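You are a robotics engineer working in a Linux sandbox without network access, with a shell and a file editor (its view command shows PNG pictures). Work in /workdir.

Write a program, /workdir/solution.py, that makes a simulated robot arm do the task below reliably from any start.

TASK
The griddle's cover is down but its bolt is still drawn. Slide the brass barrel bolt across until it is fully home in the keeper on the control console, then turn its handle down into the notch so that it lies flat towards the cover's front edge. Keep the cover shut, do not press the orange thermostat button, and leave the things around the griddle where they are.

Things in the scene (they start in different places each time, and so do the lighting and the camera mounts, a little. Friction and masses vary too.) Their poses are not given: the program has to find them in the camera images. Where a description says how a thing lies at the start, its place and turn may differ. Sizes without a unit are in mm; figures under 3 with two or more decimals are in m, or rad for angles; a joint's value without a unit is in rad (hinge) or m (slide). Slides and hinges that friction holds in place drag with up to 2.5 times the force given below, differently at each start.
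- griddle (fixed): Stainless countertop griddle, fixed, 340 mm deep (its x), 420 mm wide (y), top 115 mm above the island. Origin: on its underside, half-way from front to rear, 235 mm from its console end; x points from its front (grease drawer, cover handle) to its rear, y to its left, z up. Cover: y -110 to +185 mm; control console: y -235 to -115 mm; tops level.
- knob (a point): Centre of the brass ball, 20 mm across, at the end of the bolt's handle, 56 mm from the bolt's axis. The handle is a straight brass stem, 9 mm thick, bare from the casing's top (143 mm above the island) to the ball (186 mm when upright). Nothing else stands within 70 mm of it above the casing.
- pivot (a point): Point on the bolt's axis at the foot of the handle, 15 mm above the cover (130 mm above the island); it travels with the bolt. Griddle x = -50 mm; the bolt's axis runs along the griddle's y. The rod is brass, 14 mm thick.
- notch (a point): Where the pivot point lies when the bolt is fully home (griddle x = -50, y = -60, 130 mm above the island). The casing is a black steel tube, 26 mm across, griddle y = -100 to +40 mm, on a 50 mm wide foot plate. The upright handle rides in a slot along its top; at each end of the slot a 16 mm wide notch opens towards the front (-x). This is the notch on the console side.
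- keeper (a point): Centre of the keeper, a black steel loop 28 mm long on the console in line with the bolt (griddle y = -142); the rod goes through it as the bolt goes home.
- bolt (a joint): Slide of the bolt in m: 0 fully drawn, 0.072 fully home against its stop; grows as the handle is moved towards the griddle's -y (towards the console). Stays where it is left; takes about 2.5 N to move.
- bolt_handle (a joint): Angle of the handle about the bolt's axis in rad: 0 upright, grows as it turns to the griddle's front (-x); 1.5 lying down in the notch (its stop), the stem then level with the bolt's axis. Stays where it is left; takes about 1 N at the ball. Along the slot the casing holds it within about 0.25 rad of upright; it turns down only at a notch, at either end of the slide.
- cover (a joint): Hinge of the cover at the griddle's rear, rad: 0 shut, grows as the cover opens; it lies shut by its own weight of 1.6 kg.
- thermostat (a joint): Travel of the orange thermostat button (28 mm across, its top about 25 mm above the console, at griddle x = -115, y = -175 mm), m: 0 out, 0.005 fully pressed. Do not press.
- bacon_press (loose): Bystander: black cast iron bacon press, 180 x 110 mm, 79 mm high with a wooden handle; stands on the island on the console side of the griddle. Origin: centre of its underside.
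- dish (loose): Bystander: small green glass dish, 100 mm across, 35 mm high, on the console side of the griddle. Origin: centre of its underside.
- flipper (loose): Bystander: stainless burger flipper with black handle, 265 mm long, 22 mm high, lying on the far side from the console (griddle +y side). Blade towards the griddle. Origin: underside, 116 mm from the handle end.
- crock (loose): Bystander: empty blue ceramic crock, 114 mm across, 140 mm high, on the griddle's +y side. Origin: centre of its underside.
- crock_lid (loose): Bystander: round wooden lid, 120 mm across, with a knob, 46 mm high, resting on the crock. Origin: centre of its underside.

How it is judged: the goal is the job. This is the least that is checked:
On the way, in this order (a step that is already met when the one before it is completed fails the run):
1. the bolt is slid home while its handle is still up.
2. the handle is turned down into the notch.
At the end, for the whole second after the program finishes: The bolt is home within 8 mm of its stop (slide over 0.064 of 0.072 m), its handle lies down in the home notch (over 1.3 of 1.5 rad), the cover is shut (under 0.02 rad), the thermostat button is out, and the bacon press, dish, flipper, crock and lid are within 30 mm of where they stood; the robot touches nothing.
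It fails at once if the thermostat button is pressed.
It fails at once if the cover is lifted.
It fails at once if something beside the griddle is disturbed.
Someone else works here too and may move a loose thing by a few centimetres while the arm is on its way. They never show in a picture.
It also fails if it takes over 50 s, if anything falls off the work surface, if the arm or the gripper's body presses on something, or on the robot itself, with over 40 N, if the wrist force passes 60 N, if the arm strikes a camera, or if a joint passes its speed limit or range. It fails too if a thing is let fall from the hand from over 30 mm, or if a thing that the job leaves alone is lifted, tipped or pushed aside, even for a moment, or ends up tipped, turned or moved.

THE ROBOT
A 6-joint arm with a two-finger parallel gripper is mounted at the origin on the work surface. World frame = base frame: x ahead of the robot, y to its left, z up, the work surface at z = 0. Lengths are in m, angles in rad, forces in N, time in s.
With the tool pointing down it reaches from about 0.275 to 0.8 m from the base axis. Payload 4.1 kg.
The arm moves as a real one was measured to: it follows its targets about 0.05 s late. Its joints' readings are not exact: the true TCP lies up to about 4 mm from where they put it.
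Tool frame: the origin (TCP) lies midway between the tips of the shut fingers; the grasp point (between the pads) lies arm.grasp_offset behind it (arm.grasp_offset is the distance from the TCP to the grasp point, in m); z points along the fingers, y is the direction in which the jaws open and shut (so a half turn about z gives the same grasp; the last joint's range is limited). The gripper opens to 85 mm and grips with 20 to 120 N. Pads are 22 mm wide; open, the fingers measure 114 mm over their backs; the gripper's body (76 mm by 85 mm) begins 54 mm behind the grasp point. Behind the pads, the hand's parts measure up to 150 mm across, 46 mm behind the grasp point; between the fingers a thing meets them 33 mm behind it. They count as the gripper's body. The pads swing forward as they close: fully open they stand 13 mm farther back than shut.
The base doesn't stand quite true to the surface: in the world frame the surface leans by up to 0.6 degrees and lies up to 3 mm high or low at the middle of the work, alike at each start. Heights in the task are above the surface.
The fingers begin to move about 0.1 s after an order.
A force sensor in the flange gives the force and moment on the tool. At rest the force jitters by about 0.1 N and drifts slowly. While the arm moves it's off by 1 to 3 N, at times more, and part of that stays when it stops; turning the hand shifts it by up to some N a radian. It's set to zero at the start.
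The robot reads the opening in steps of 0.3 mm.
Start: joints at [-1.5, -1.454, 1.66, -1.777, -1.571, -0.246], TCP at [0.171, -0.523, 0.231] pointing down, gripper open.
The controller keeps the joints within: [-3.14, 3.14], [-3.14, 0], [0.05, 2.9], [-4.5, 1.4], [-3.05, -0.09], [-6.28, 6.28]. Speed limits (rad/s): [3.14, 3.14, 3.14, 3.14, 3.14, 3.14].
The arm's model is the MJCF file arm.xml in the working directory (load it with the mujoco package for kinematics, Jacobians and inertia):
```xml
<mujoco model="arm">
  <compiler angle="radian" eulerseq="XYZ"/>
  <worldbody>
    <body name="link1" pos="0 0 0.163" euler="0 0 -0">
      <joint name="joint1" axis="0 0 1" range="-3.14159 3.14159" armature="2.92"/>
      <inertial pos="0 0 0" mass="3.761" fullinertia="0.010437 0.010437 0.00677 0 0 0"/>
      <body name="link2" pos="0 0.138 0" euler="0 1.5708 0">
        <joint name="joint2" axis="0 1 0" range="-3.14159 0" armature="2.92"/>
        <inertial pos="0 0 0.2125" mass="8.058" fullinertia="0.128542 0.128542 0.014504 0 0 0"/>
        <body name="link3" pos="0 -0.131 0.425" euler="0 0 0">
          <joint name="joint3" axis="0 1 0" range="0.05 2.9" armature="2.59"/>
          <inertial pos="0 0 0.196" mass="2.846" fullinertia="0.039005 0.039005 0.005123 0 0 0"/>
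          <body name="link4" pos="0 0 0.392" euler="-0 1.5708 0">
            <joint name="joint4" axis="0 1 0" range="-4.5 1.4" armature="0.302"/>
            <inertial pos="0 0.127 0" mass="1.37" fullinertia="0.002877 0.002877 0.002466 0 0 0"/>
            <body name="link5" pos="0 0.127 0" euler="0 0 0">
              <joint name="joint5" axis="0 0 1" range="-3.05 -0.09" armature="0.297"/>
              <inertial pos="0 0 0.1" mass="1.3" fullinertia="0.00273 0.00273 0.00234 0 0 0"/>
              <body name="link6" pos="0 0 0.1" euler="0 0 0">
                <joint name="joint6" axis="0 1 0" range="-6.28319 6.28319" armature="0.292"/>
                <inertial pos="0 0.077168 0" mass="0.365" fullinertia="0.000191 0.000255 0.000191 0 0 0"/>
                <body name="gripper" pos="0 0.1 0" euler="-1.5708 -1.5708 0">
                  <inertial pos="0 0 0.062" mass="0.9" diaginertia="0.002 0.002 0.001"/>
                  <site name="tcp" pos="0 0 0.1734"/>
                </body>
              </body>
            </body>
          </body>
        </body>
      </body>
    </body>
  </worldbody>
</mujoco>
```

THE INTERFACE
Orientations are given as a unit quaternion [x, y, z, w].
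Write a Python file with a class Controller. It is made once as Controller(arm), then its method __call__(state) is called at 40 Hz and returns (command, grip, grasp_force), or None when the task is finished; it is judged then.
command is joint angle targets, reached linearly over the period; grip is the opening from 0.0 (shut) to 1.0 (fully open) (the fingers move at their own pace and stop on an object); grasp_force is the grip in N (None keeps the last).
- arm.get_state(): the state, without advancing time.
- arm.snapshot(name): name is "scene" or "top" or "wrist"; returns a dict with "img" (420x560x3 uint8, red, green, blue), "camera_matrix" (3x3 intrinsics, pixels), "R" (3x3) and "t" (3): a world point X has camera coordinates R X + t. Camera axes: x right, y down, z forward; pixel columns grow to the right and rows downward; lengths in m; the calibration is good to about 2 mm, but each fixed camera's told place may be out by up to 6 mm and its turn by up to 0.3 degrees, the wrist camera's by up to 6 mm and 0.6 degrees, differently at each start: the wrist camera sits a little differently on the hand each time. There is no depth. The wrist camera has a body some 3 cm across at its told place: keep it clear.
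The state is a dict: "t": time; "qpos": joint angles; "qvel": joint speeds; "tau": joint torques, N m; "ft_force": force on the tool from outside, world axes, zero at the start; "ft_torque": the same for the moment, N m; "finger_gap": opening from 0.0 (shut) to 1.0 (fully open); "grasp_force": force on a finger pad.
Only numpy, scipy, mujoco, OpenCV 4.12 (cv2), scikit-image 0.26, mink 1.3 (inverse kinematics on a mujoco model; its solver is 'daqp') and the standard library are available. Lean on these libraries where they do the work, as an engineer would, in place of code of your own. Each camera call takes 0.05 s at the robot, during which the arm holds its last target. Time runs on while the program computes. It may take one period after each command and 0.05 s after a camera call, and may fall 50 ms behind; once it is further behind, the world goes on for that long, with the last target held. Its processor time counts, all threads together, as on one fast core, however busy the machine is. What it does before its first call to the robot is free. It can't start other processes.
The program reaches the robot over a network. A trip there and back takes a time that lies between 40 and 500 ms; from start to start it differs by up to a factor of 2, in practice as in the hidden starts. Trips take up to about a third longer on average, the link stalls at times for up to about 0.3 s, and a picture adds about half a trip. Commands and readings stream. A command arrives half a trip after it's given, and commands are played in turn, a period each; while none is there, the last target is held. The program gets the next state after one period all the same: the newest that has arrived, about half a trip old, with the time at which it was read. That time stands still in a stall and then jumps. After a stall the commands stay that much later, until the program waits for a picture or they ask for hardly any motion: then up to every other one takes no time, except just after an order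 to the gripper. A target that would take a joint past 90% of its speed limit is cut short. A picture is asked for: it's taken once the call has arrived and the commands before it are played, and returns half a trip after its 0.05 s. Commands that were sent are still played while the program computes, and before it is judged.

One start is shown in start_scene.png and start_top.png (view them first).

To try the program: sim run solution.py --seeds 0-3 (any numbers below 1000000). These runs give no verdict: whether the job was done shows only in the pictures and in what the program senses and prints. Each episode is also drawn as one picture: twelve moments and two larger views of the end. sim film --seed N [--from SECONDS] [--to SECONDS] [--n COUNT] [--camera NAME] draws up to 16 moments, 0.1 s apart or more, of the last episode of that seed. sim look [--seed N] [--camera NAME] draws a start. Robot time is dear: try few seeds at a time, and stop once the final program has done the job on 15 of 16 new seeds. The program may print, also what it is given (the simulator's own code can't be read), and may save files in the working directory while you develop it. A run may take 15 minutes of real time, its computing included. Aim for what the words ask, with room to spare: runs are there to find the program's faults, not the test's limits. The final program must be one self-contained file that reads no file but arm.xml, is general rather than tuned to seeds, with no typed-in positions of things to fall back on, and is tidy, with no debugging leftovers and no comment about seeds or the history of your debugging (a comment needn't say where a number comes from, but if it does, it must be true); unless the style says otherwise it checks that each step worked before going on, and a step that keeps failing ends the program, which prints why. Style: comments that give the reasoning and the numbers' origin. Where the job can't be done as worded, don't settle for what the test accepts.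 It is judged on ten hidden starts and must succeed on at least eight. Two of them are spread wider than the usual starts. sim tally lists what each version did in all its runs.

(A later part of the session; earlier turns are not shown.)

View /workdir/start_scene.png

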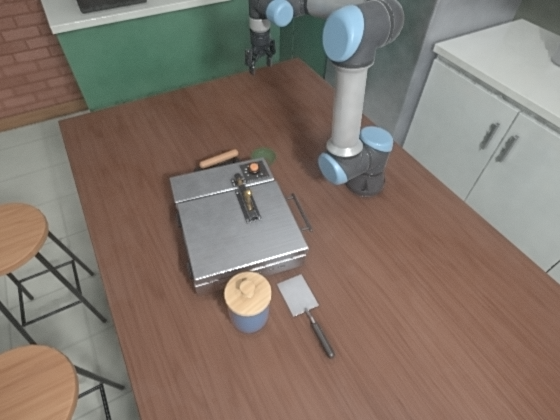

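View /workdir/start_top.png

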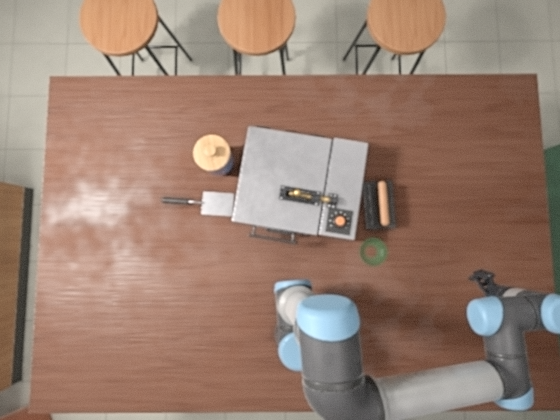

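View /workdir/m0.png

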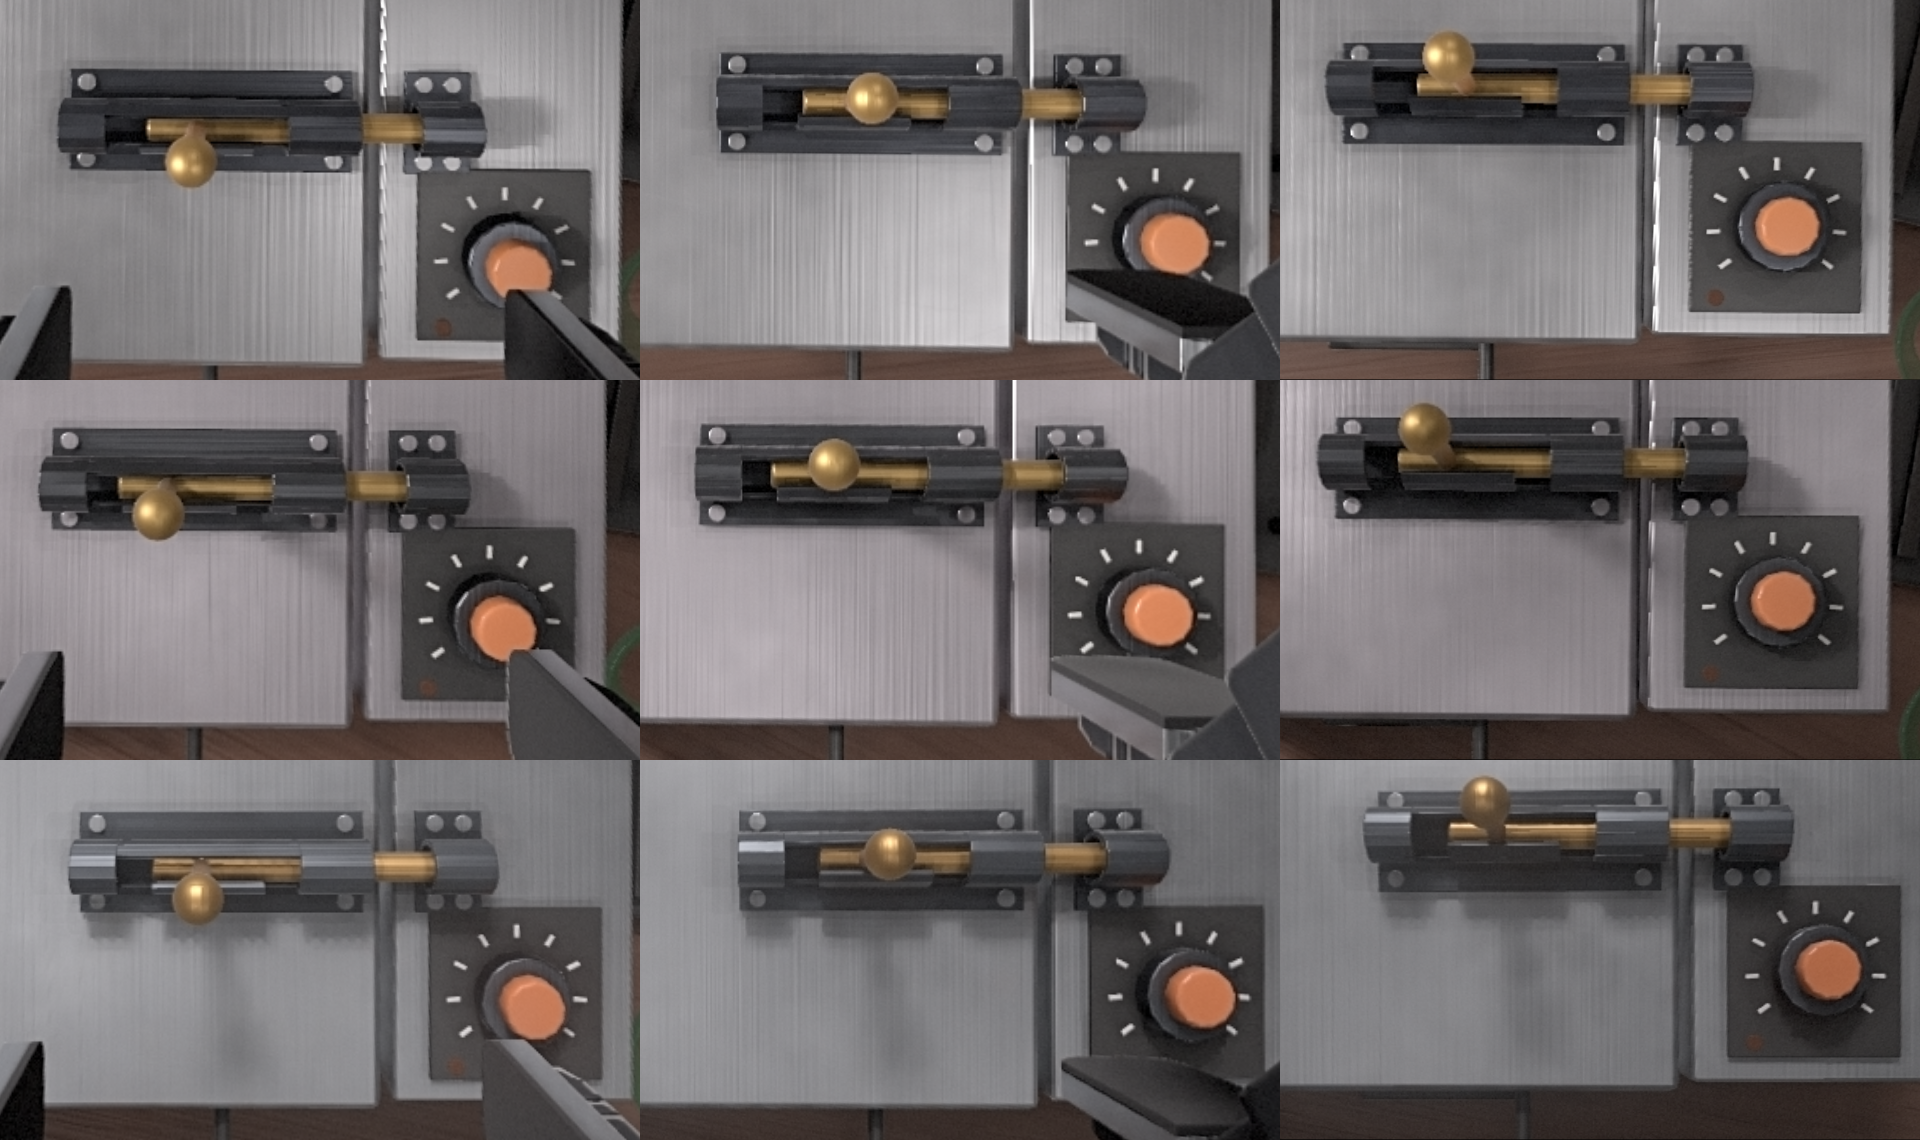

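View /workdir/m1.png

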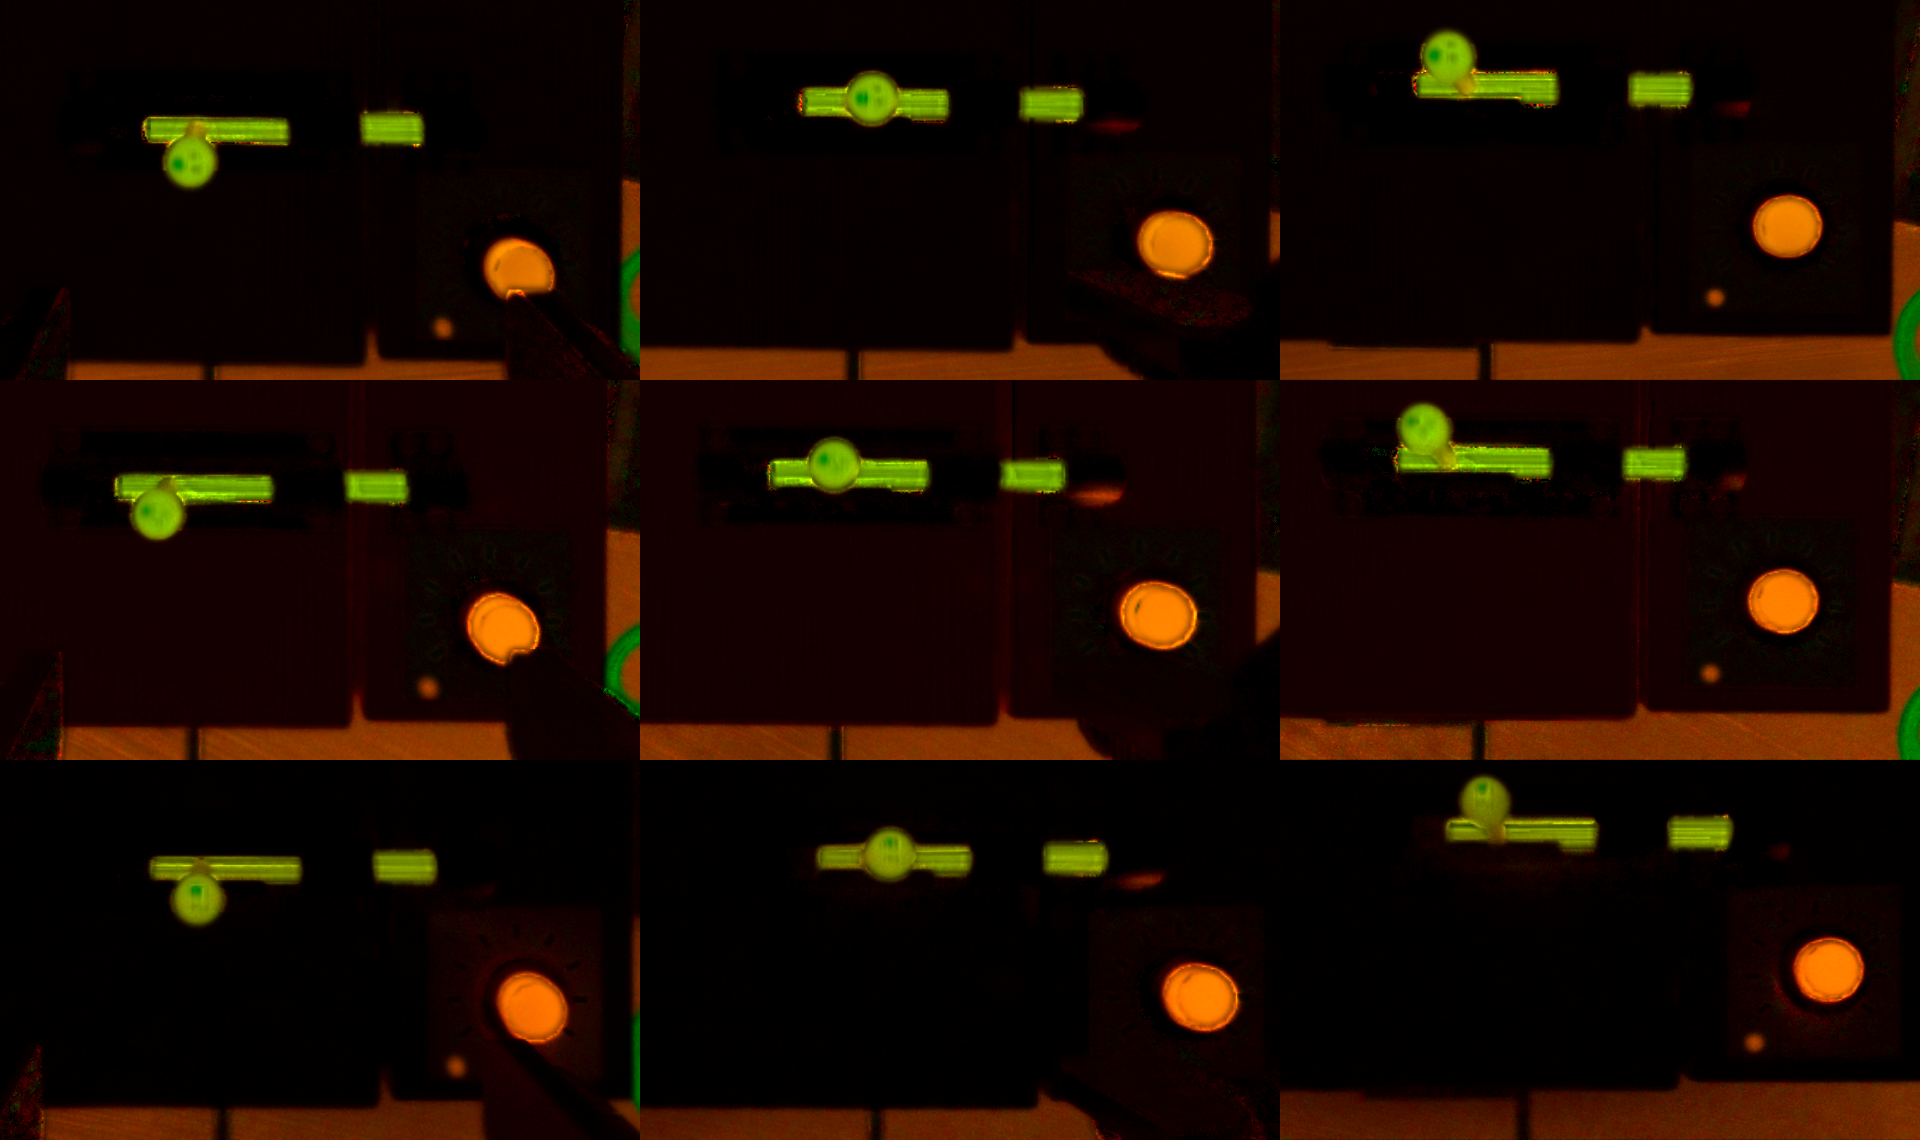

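```bash
cd /workdir; cat > dev/a_head.py <<'E'
"""Shoot the griddle's barrel bolt home and turn its handle down into the notch.

1. The top camera gives the griddle's pose to about a centimetre.
2. The wrist camera looks at the bolt from several sides. One fit over these
   pictures gives the griddle's pose, the bolt's state and the camera's own
   mounting error.
3. The hand, pointing down, pinches the ball with its jaws along the bolt's axis.
   So the slide is a push with a pad's face, and in the turn the ball swivels
   between the pads while the hand stays upright, clear of cover and button.
4. Both strokes end on their stop by feel; the wrist camera checks the result.

Lengths are in m, angles in rad, forces in N. Points on the griddle are in its frame.
"""
import cv2
import mink
import mujoco
import numpy as np
from scipy import ndimage
from scipy.optimize import least_squares
from scipy.spatial.transform import Rotation

DT = 0.025

# From the task's description.
TOP_Z = 0.115
NOTCH = np.array([-0.050, -0.060, 0.130])
TRAVEL = 0.072
HANDLE = 0.056
HANDLE_STOP = 1.5
BALL_RADIUS = 0.010
BUTTON_RADIUS = 0.014
FULL_OPENING = 0.085

# Measured in wrist pictures: the middle of the button's orange part, and the small
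# bright marks (the dial's nine ticks and the four screws of the casing's foot plate).
BUTTON = np.array([-0.115, -0.175, 0.136])
TICKS = [(-0.115 + 0.0315 * np.cos(a), -0.175 + 0.0315 * np.sin(a), 0.116)
         for a in np.radians(np.arange(-120, 121, 30))]
SCREWS = [(-0.050 + dx, y, 0.119) for dx in (-0.019, 0.019) for y in (-0.092, 0.032)]
MARKS = np.array(TICKS + SCREWS)
MARK_RADII = [0.002] * len(TICKS) + [0.004] * len(SCREWS)

# The fingers fill the wrist picture from about row 275 down.
FINGER_ROW = 262


class StepFailed(Exception):
    """A step did not work; the message says why."""


def rot(axes, angles):
    return Rotation.from_euler(axes, angles).as_matrix()


def ball_at(slide, angle):
    """The ball's centre for a state of the bolt."""
    return NOTCH + [-HANDLE * np.sin(angle), TRAVEL - slide, HANDLE * np.cos(angle)]


# ---------------------------------------------------------------- vision

def project(shot, points):
    uvw = (points @ shot["R"].T + shot["t"]) @ shot["camera_matrix"].T
    return uvw[..., :2] / uvw[..., 2:]


def rectify(shot, centre, ex, ey, half):
    """The picture as it falls on a plane: (2 half + 1)^2 pixels around centre, one
    step of ex per column and one of ey per row."""
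    corner = centre - half * (ex + ey)
    plane = shot["R"] @ np.column_stack([ex, ey, corner])
    plane[:, 2] += shot["t"]
    return cv2.warpPerspective(shot["img"], shot["camera_matrix"] @ plane, (2 * half + 1,) * 2,
                               flags=cv2.WARP_INVERSE_MAP | cv2.INTER_LINEAR).astype(np.float32)


def best_match(image, template):
    """Score of the best match, and its (column, row) offset from the image's middle."""
    scores = cv2.matchTemplate(image, template, cv2.TM_CCOEFF_NORMED)
    _, score, _, place = cv2.minMaxLoc(scores)
    return score, np.array(place) - (np.array(scores.shape[::-1]) - 1) / 2


def disc(radius, half):
    """A bright disc on a dark square, sizes in pixels."""
    u = np.arange(-half, half + 1)
    return np.clip(radius + 0.5 - np.hypot(*np.meshgrid(u, u)), 0, 1).astype(np.float32)


def griddle_template(yaw, pixel):
    """The griddle from above, about its origin: bright steel with dark fittings."""
    half = round(0.30 / pixel)      # holds the farthest corner, 0.29 from the origin
    u, v = np.meshgrid(*[np.arange(-half, half + 1) * pixel] * 2)
    x, y = np.cos(yaw) * u + np.sin(yaw) * v, np.cos(yaw) * v - np.sin(yaw) * u

    def box(x0, x1, y0, y1):
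        inside = np.minimum.reduce([x - x0, x1 - x, y - y0, y1 - y])
        return np.clip(inside / pixel + 0.5, 0, 1)

    seam = box(-0.170, 0.170, -0.115, -0.110)
    casing = box(-0.075, -0.025, -0.100, 0.040)
    keeper = box(-0.075, -0.025, -0.156, -0.128)
    dial = box(-0.157, -0.073, -0.217, -0.133)
    dark = np.maximum.reduce([seam, casing, keeper, dial])
    return (box(-0.170, 0.170, -0.235, 0.185) - dark).astype(np.float32)


def find_griddle(shot):
    """Rough (x, y, yaw) of the griddle in the top picture, searched over the whole
    area in front of the robot and over every turn."""
    pixel, middle = 0.004, np.array([0.55, 0.0, TOP_Z])
    plan = rectify(shot, middle, *pixel * np.eye(3)[:2], 180)
    steel = plan.min(axis=2)        # steel is bright in all three colours, wood is not

    def search(yaws):
        return max(((*best_match(steel, griddle_template(yaw, pixel)), yaw) for yaw in yaws),
                   key=lambda match: match[0])

    yaw = search(np.radians(np.arange(-180, 180, 5)))[2]
    score, offset, yaw = search(yaw + np.radians(np.arange(-3, 3.1, 0.5)))
    if score < 0.55:                # true matches score over 0.8
        raise StepFailed(f"the top picture shows no griddle (match {score:.2f})")
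    return np.r_[middle[:2] + offset * pixel, yaw]


def tints(patch):
    """How yellow and how red each pixel is, whatever its brightness."""
    brightness = patch.mean(axis=2) + 10
    return (patch[..., 1] - patch[..., 2]) / brightness, (patch[..., 0] - patch[..., 1]) / brightness


def is_brass(patch):
    yellow, red = tints(patch)
    return (yellow > 0.2) & (yellow > red)


def is_orange(patch):
    yellow, red = tints(patch)
    return (red > 0.35) & (red > yellow) & (yellow > 0.1)


def find_round(shot, guess, radius, colour, reach):
    """Pixel of the centre of a round thing of that colour within reach of the guess,
    or None. A circle is fitted to its outline, as the ball merges with stem and rod."""
    pixel = 0.0004
    # A plane square to the line of sight shows a ball as a true circle.
    sight = guess + shot["R"].T @ shot["t"]
    ex = np.cross(shot["R"][1], sight)
    ey = np.cross(sight, ex)
    ex, ey = (pixel * e / np.linalg.norm(e) for e in (ex, ey))
    half, r = round((reach + radius) / pixel), radius / pixel
    mask = ndimage.binary_fill_holes(colour(rectify(shot, guess, ex, ey, half)))  # highlights
    # The ball is the thickest brass there is: 20 mm against the rod's 14.
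    depth = cv2.distanceTransform(mask.astype(np.uint8), cv2.DIST_L2, cv2.DIST_MASK_PRECISE)
    _, thickest, _, centre = cv2.minMaxLoc(depth)
    if not 0.75 * r < thickest < 1.3 * r:
        return None
    outline = np.argwhere(mask & (depth < 1.2))[:, ::-1]
    outline = outline[np.linalg.norm(outline - centre, axis=1) < 1.3 * thickest]
    fit = least_squares(lambda c: np.linalg.norm(outline - c[:2], axis=1) - c[2],
                        [*centre, thickest], loss="cauchy").x
    found = project(shot, guess + (fit[0] - half) * ex + (fit[1] - half) * ey)
    return found if found[1] < FINGER_ROW else None


def find_mark(shot, guess, radius, axes):
    """Pixel of a small bright mark within 3 mm of the guess, or None."""
    if not (10 < project(shot, guess)).all() or project(shot, guess)[1] > FINGER_ROW:
        return None
    pixel, reach = 0.00025, 12
    ex, ey = pixel * axes[:, 0], pixel * axes[:, 1]
    half = round((radius + 0.002) / pixel)
    grey = rectify(shot, guess, ex, ey, half + reach).mean(axis=2)
    score, offset = best_match(grey, disc(radius / pixel, half))
    if score < 0.6 or np.abs(offset).max() == reach:
        return None
    return project(shot, guess + offset[0] * ex + offset[1] * ey)


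class Survey:
    """What the wrist pictures say of the griddle, the bolt and the camera's mount."""

    # The unknowns, and how far each may be from its first guess. The mount's spread
    # and the surface's lean and height follow the bounds in the task.
    PLACE, TURN, MOUNT_SHIFT, MOUNT_TURN, BOLT = (slice(i, i + 3) for i in range(0, 15, 3))
    SPREAD = np.array([0.02, 0.02, 0.004, 0.008, 0.008, 0.03,
                       0.004, 0.004, 0.004, 0.007, 0.007, 0.007, 0.1, 2.0])

    def __init__(self, x, y, yaw):
        self.guess = np.r_[x, y, 0, 0, 0, yaw, np.zeros(6), TRAVEL / 2, 0]
        self.x = self.guess.copy()

    @property
    def axes(self):
        return rot("xyz", self.x[self.TURN])

    @property
    def bolt(self):
        return self.x[self.BOLT]

    def world(self, points):
        return points @ self.axes.T + self.x[self.PLACE]

    def corrected(self, shot):
        turn = rot("xyz", self.x[self.MOUNT_TURN])
        return dict(shot, R=turn @ shot["R"], t=turn @ shot["t"] + self.x[self.MOUNT_SHIFT])

    def find_ball(self, shot):
        # 70 mm of reach cover the bolt's whole slide and turn, and the rough pose's error.
        return find_round(self.corrected(shot), self.world(ball_at(*self.bolt)),
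                          BALL_RADIUS, is_brass, 0.07)

    def errors(self, sightings):
        """Pixel errors. A sighting is (shot, ball's pixel or None, fixed points, their pixels)."""
        errors = []
        for shot, ball, points, pixels in sightings:
            if ball is not None:
                points, pixels = [*points, ball_at(*self.bolt)], [*pixels, ball]
            if points:
                errors.append(project(self.corrected(shot), self.world(np.array(points))) - pixels)
        return np.concatenate(errors)

    def adjust(self, sightings, free=slice(None)):
        """Fit the free unknowns; returns the size of each remaining pixel error."""
        def residuals(values):
            self.x[free] = values
            return np.r_[self.errors(sightings).ravel(), (self.x - self.guess) / self.SPREAD]

        self.x[free] = least_squares(residuals, self.x[free].copy(), loss="soft_l1",
                                     x_scale=self.SPREAD[free], ftol=1e-5, max_nfev=40).x
        return np.linalg.norm(self.errors(sightings), axis=1)

    def fit_all(self, shots):
        """Ball and button, which can't be mistaken, fix the pose to a millimetre or two.
        That tells the look-alike marks apart, and they sharpen it."""
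        self.x = self.guess.copy()
        sightings = []
        for shot in shots:
            button = find_round(shot, self.world(BUTTON), BUTTON_RADIUS, is_orange, 0.04)
            fixed = ([], []) if button is None else ([BUTTON], [button])
            sightings.append((shot, self.find_ball(shot), *fixed))
        balls = sum(s[1] is not None for s in sightings)
        if balls < 3 or sum(len(s[2]) for s in sightings) < 2:
            raise StepFailed("too few wrist pictures show the ball and the button")
        self.adjust(sightings)
        for shot, _, points, pixels in sightings:
            for mark, radius in zip(MARKS, MARK_RADII):
                pixel = find_mark(self.corrected(shot), self.world(mark), radius, self.axes)
                if pixel is not None:
                    points.append(mark)
                    pixels.append(pixel)
        errors = self.adjust(sightings)
        self.sightings = sightings
        if len(errors) < 20 or np.median(errors) > 1.5:
            raise StepFailed(f"the wrist pictures disagree ({len(errors)} points, "
                             f"median error {np.median(errors):.1f} pixels)")

    def fit_bolt(self, shots):
        """Measure the bolt's state anew; griddle and mount are known by now."""
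        sightings = [(shot, self.find_ball(shot), [], []) for shot in shots]
        if any(s[1] is None for s in sightings):
            raise StepFailed("a wrist picture does not show the ball")
        if self.adjust(sightings, self.BOLT).max() > 5:
            raise StepFailed("the wrist pictures disagree on where the ball is")

E
cat > dev/t3.py <<'E'
import sys; sys.path.insert(0,'dev')
from a_head import *
import pickle,glob,time
np.set_printoptions(precision=2,suppress=True,linewidth=200)
obs={}
for f in sorted(glob.glob('data/a_*')):
    d=pickle.load(open(f,'rb')); t0=time.time(); g=find_griddle(d['D'][0]); t1=time.time()
    S=Survey(*g); S.fit_all([d['D'][i] for i in (2,3,4,6,7)]); 
    print(g*1000,t1-t0,time.time()-t1); print(S.x*1000)
    e=S.errors(S.sightings); print(len(e),np.median(np.linalg.norm(e,axis=1)))
    for sh,b,P,U in S.sightings:
        c=S.corrected(sh)
        print('  ball',None if b is None else project(c,S.world(ball_at(*S.bolt)))-b,len(P))
        for p,u in zip(P,U):
            o=S.axes.T@(-c['R'].T@c['t']-S.x[:3]); r=S.axes.T@c['R'].T@np.linalg.solve(c['camera_matrix'],[*u,1]); r/=np.linalg.norm(r)
            obs.setdefault(tuple(p),[]).append((o,r))
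for p,L in obs.items():
    A=[np.eye(3)-np.outer(r,r) for o,r in L]; X=np.linalg.solve(sum(A),sum(a@o for a,(o,r) in zip(A,L)))
    print(np.array(p)*1000,len(L),(X-p)*1000,np.sqrt(np.mean([np.sum((a@(X-o))**2) for a,(o,r) in zip(A,L)]))*1000)
E
python3 dev/t3.py
```

```text
Traceback (most recent call last):
  File "/workdir/dev/t3.py", line 8, in <module>
    S=Survey(*g); S.fit_all([d['D'][i] for i in (2,3,4,6,7)]);
                  ~~~~~~~~~^^^^^^^^^^^^^^^^^^^^^^^^^^^^^^^^^^
  File "/workdir/dev/a_head.py", line 244, in fit_all
    raise StepFailed("too few wrist pictures show the ball and the button")
a_head.StepFailed: too few wrist pictures show the ball and the button
```

```bash
cd /workdir; sed -i 's/if balls < 3 or sum(len(s\[2\]) for s in sightings) < 2:/if balls < 3 or not any(s[2] for s in sightings):/' dev/a_head.py; python3 dev/t3.py
```

```text
[ 478.   -100.   -104.72] 0.14801502227783203 0.15177226066589355
[ 471.31 -109.42   -1.48  -27.95    9.87 -105.33    0.85    5.78    2.91    0.34    2.03    0.29   37.04   14.86]
32 0.8920968955666891
  ball [-0.01  0.12] 5
  ball [-0.03 -0.46] 4
  ball [-0.05 -0.14] 11
  ball [ 0.32 -0.23] 5
  ball None 3
[542.    20.   488.69] 0.1480085849761963 0.16020703315734863
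[544.41  21.05  -0.1   -1.83   2.09 480.98   1.57   1.28   0.46  -1.85  -7.93  -2.82  29.67   0.69]
31 0.6689368711007125
  ball [-0.09  0.67] 5
  ball [-0.04 -0.43] 4
  ball [-0.42  0.31] 9
  ball [ 0.24 -0.29] 4
  ball [-0.13  0.04] 4
[562.    -4.   218.17] 0.14378619194030762 0.15506958961486816
[571.99 -21.08  -1.3  -32.59  10.15 208.59  -4.33   1.55   1.83  -7.04  -2.04  -1.8   34.72  37.54]
29 1.0573495157089274
  ball [0.1  0.04] 8
  ball None 3
  ball None 10
  ball [0.38 0.11] 3
  ball [-0.41 -0.14] 2
[ -83.5 -175.   116. ] 5 [ 0.49 -0.45  1.75] 0.48191600399059675
[-69. -92. 119.] 14 [0.29 0.77 0.92] 0.41067419205924444
[-69.  32. 119.] 13 [ 0.19 -0.71  1.7 ] 0.4866085751955242
[-31. -92. 119.] 15 [0.37 0.98 1.11] 0.42851771932466515
[-31.  32. 119.] 11 [ 0.13 -0.37  1.16] 0.42414656755325814
[-115. -175.  136.] 5 [ 0.19 -0.62 -2.94] 0.40123008732285637
[-115.  -206.5  116. ] 1 [ -6.9  123.56 300.2 ] 8.542645414637416e-15
[ -87.72 -190.75  116.  ] 2 [  1.55  -7.56 -17.04] 0.05285923509836525
[ -87.72 -159.25  116.  ] 6 [-0.27  0.12  1.51] 0.5963385167167374
[ -99.25 -147.72  116.  ] 4 [-1.26  0.08  1.31] 0.6329848694479171
[-115.  -143.5  116. ] 3 [-2.39  2.42 11.37] 0.3426944895882217
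[-130.75 -147.72  116.  ] 1 [  4.45  93.73 333.52] 5.317243881632211e-14
```

```bash
cd /workdir; cat > dev/t4.py <<'E'
import sys; sys.path.insert(0,'dev')
import a_head
from a_head import *
import pickle,glob,time
rows=[]
for f in sorted(glob.glob('data/a_*')):
    d=pickle.load(open(f,'rb')); g=find_griddle(d['D'][0]); S=Survey(*g); r=[]
    def col(p):
        m=is_brass(p); r.append(np.vstack([p[...,::-1],np.dstack([m*255.]*3)])[::1]); return m
    for i in (2,3,4,6,7):
        print(find_round(d['D'][i],S.world(ball_at(*S.bolt)),BALL_RADIUS,col,.07))
    rows.append(np.hstack(r))
cv2.imwrite('m0.png',cv2.resize(np.vstack(rows).astype(np.uint8),None,fx=.7,fy=.7,interpolation=cv2.INTER_AREA))
E
python3 dev/t4.py
```

View /workdir/m0.png

```text
[272.26253759 215.13552356]
[302.20730235 176.27079669]
[342.1970698 205.2247071]
[323.89271114 246.94564215]
None
[253.24481081 198.95064555]
[310.53267898 153.68224157]
[355.70043432 209.05452585]
[301.95383575 227.3118516 ]
[347.8569656  243.41488481]
[276.21099868 202.39007335]
None
None
[330.29340952 229.77956352]
[379.65622185 246.49968518]
```

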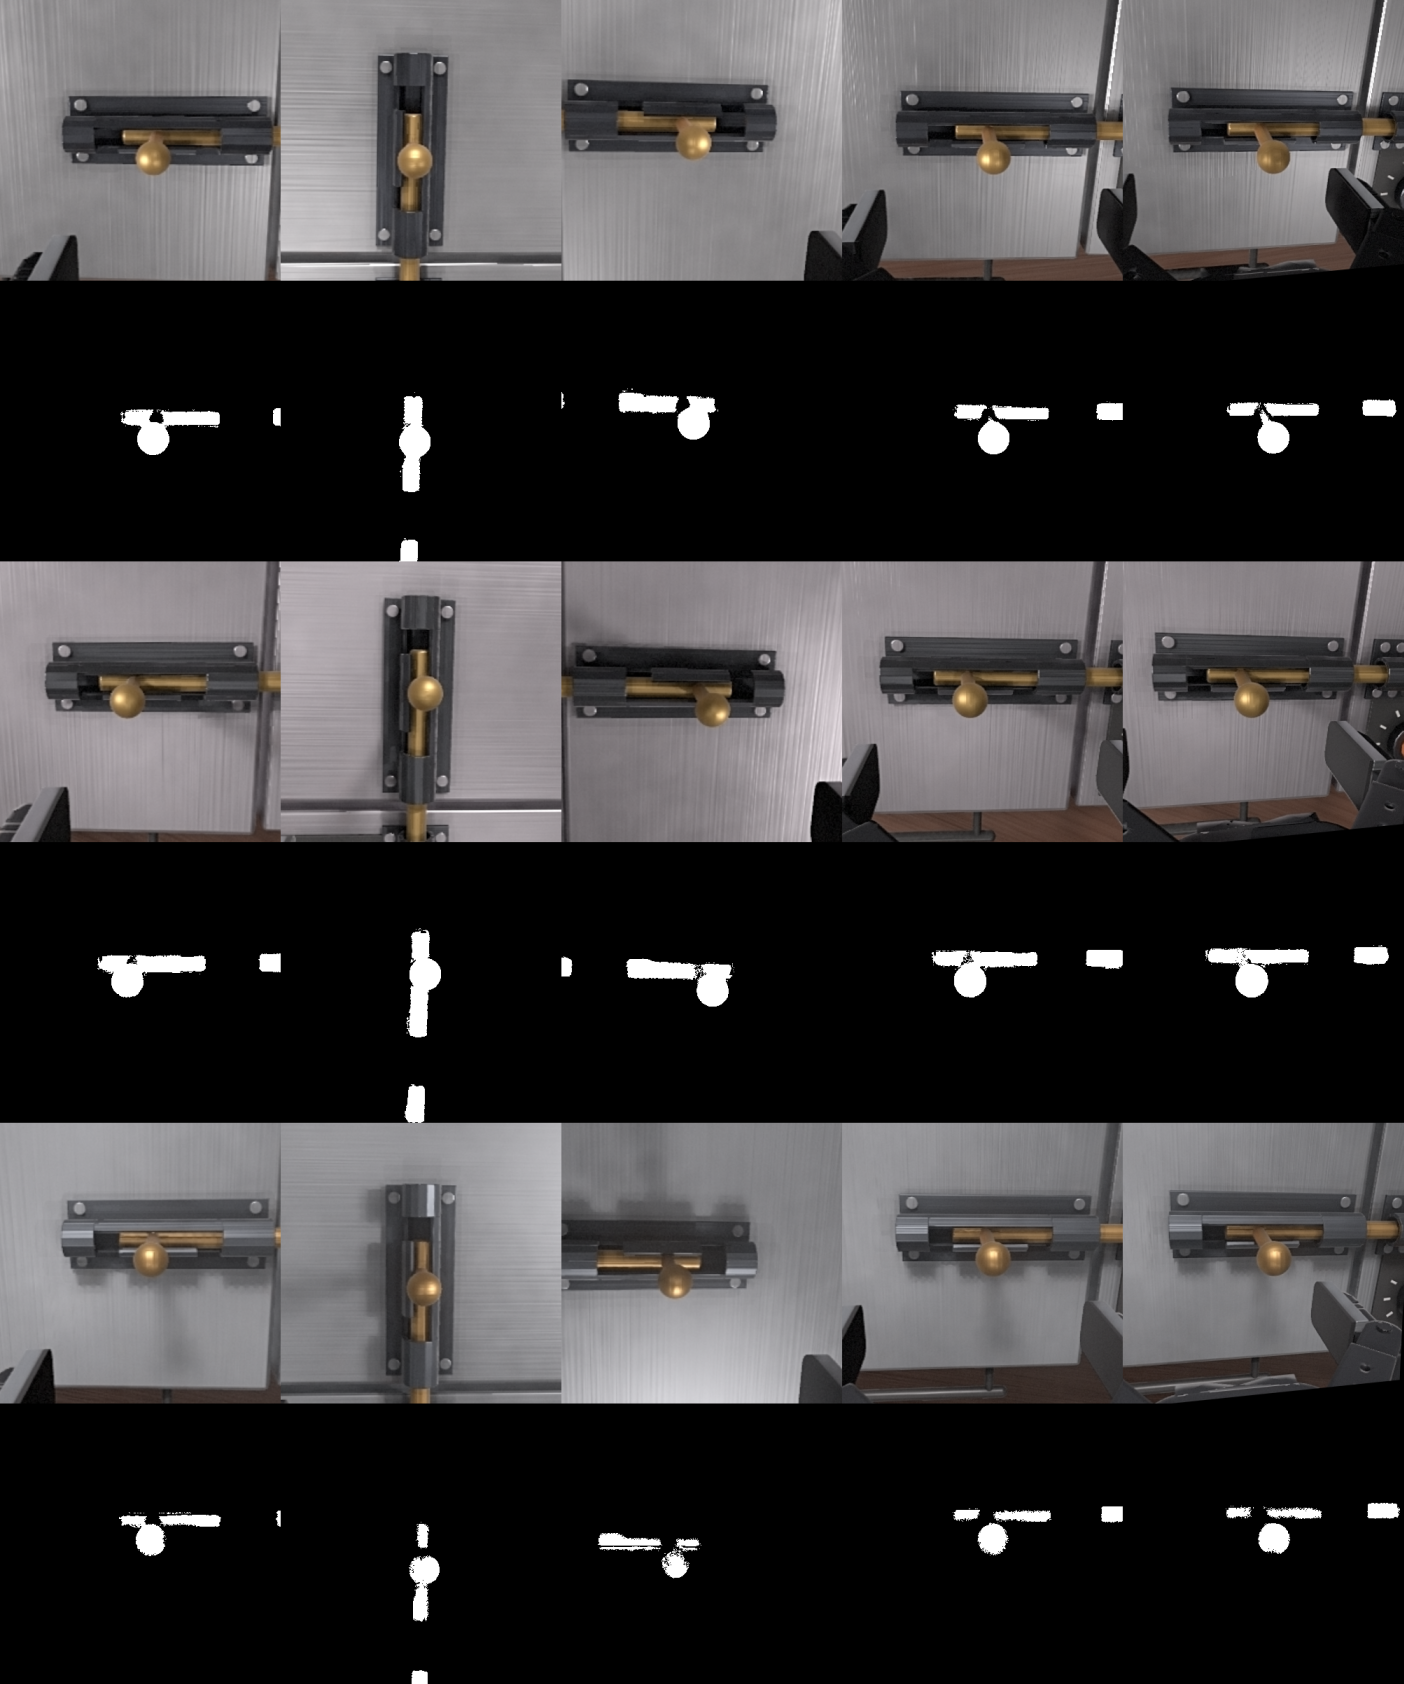

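```bash
cd /workdir; python3 - <<'E'
s=open('dev/a_head.py').read()
a=s.index('def tints'); b=s.index('def find_round')
s=s[:a]+'''def tints(patch):
    """How yellow and how red each pixel is, whatever its brightness. Most of a patch
    is grey steel, so taking off the median takes off the colour of the light."""
    red, green, blue = cv2.split(cv2.GaussianBlur(patch, (0, 0), 1.0))
    brightness = (red + green + blue) / 3 + 10
    return [tint - np.median(tint) for tint in ((green - blue) / brightness, (red - green) / brightness)]


def is_brass(patch):
    yellow, red = tints(patch)
    return (yellow > 0.17) & (yellow > 0.65 * red)


def is_orange(patch):
    yellow, red = tints(patch)
    return (red > 0.35) & (red > yellow) & (yellow > 0.15)


'''+s[b:]
s=s.replace("    score, offset = best_match(grey, disc(radius / pixel, half))","    # Blurred by 1 mm, a dial tick passes for a small disc.\n    score, offset = best_match(*(cv2.GaussianBlur(a, (0, 0), 0.001 / pixel)\n                                 for a in (grey, disc(radius / pixel, half))))")
open('dev/a_head.py','w').write(s)
E
cat > dev/ba.py <<'E'
import sys; sys.path.insert(0,'dev')
from a_head import *
import pickle,glob,time
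np.set_printoptions(precision=2,suppress=True,linewidth=200)
SS=[]
for f in sorted(sum([glob.glob(a) for a in sys.argv[1:]],[])):
    d=pickle.load(open(f,'rb')); g=find_griddle(d['D'][0]); S=Survey(*g)
    S.fit_all([d['D'][i] for i in (2,3,4,6,7)] if 'a_' in f else d['D'][1:5]); SS.append(S)
    e=np.linalg.norm(S.errors(S.sightings),axis=1); print(f,S.x*1000,len(e),np.median(e).round(2),[(s[1] is not None,len(s[2])) for s in S.sightings])
ALL=np.vstack([MARKS,BUTTON])
def geo(g):
    T=[(-0.115+g[0]*np.cos(a),-0.175+g[0]*np.sin(a),g[1]) for a in np.radians(np.arange(-120,121,30))]
    Sc=[(-.05+dx,y,g[5]) for dx in (-g[2],g[2]) for y in (g[3],g[4])]
    return np.array(T+Sc+[(-.115,-.175,g[6])])
g0=np.array([.0315,.116,.019,-.092,.032,.119,.136,0,0])
idx=[[[np.argmin(np.linalg.norm(ALL-p,axis=1)) for p in s[2]] for s in S.sightings] for S in SS]
def res(v,pr=False):
    P=geo(v); r=[]
    for k,S in enumerate(SS):
        S.x=v[9+14*k:23+14*k]
        sg=[]
        for s,ii in zip(S.sightings,idx[k]):
            K=s[0]['camera_matrix']; 
            def und(u):
                n=(np.array(u)-K[:2,2])/K[0,0]; return n*(1+v[7]*DIST*np.sum(n*n)+v[8]*DIST)*K[0,0]+K[:2,2]
            sg.append((s[0],None if s[1] is None else und(s[1]),list(P[ii]),[und(u) for u in s[3]]))
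        e=S.errors(sg); r+=[e.ravel()*2,(S.x-S.guess)/S.SPREAD]
        if pr: print(S.x*1000,np.median(np.linalg.norm(e,axis=1)).round(2))
    return np.concatenate(r+[(v[:9]-g0)/np.r_[[.005]*7,.2,.05]])
v0=np.r_[g0,np.concatenate([S.x for S in SS])]
for DIST in (0,1):
    v=least_squares(res,v0,loss='soft_l1',x_scale=.01,max_nfev=30); print(v.cost,v.x[:9]*1000); res(v.x,True)
E
python3 dev/ba.py 'data/a_*'
```

```text
Traceback (most recent call last):
  File "/workdir/dev/ba.py", line 8, in <module>
    S.fit_all([d['D'][i] for i in (2,3,4,6,7)] if 'a_' in f else d['D'][1:5]); SS.append(S)
    ~~~~~~~~~^^^^^^^^^^^^^^^^^^^^^^^^^^^^^^^^^^^^^^^^^^^^^^^^^^^^^^^^^^^^^^^^
  File "/workdir/dev/a_head.py", line 259, in fit_all
    raise StepFailed(f"the wrist pictures disagree ({len(errors)} points, "
a_head.StepFailed: the wrist pictures disagree (16 points, median error 1.2 pixels)
```

```bash
cd /workdir; cat > dev/t5.py <<'E'
import sys; sys.path.insert(0,'dev')
import a_head
from a_head import *
import pickle,glob,time
bm=a_head.best_match; T=[]
def spy(i,t):
    r=bm(i,t)
    if i.shape[0]<100:
        p=cv2.resize(cv2.normalize(i,None,0,255,cv2.NORM_MINMAX),(80,80)).astype(np.uint8); p=cv2.cvtColor(p,cv2.COLOR_GRAY2BGR)
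        cv2.circle(p,tuple((40+r[1]*80/i.shape[0]).astype(int)),2,(0,0,255),-1); cv2.putText(p,'%.2f'%r[0],(0,12),0,.45,(0,255,0)); T.append(p)
    return r
a_head.best_match=spy
for f in sorted(glob.glob('data/a_*')):
    d=pickle.load(open(f,'rb')); g=find_griddle(d['D'][0]); S=Survey(*g)
    try: S.fit_all([d['D'][i] for i in (2,3,4,6,7)])
    except StepFailed as e: print(e)
    print((S.x*1000).round(1),[(s[1] is not None,len(s[2])) for s in S.sightings])
T+=[T[0]*0]*(-len(T)%16)
cv2.imwrite('m0.png',np.vstack([np.hstack(T[i:i+16]) for i in range(0,len(T),16)]))
E
python3 dev/t5.py
```

View /workdir/m0.png

```text
the wrist pictures disagree (16 points, median error 1.2 pixels)
[ 4.730e+02 -1.072e+02 -7.000e-01 -6.300e+00  2.100e+00 -1.040e+02
  1.300e+00  4.400e+00  1.600e+00 -2.800e+00 -2.000e-01  0.000e+00
  3.540e+01  2.580e+01] [(True, 0), (True, 3), (True, 9), (True, 0), (False, 0)]
[ 5.439e+02  2.070e+01  1.000e-01 -3.200e+00  5.100e+00  4.826e+02
  1.600e+00  7.000e-01  1.000e-01 -2.400e+00 -8.900e+00 -1.200e+00
  2.990e+01  3.900e+00] [(True, 5), (True, 3), (True, 11), (True, 4), (True, 4)]
[ 5.725e+02 -1.840e+01  1.000e+00 -1.830e+01  6.700e+00  2.040e+02
 -4.500e+00  2.800e+00 -4.000e-01 -3.300e+00 -2.000e+00 -5.400e+00
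  3.440e+01  2.490e+01] [(True, 5), (True, 2), (True, 9), (True, 2), (True, 2)]
```

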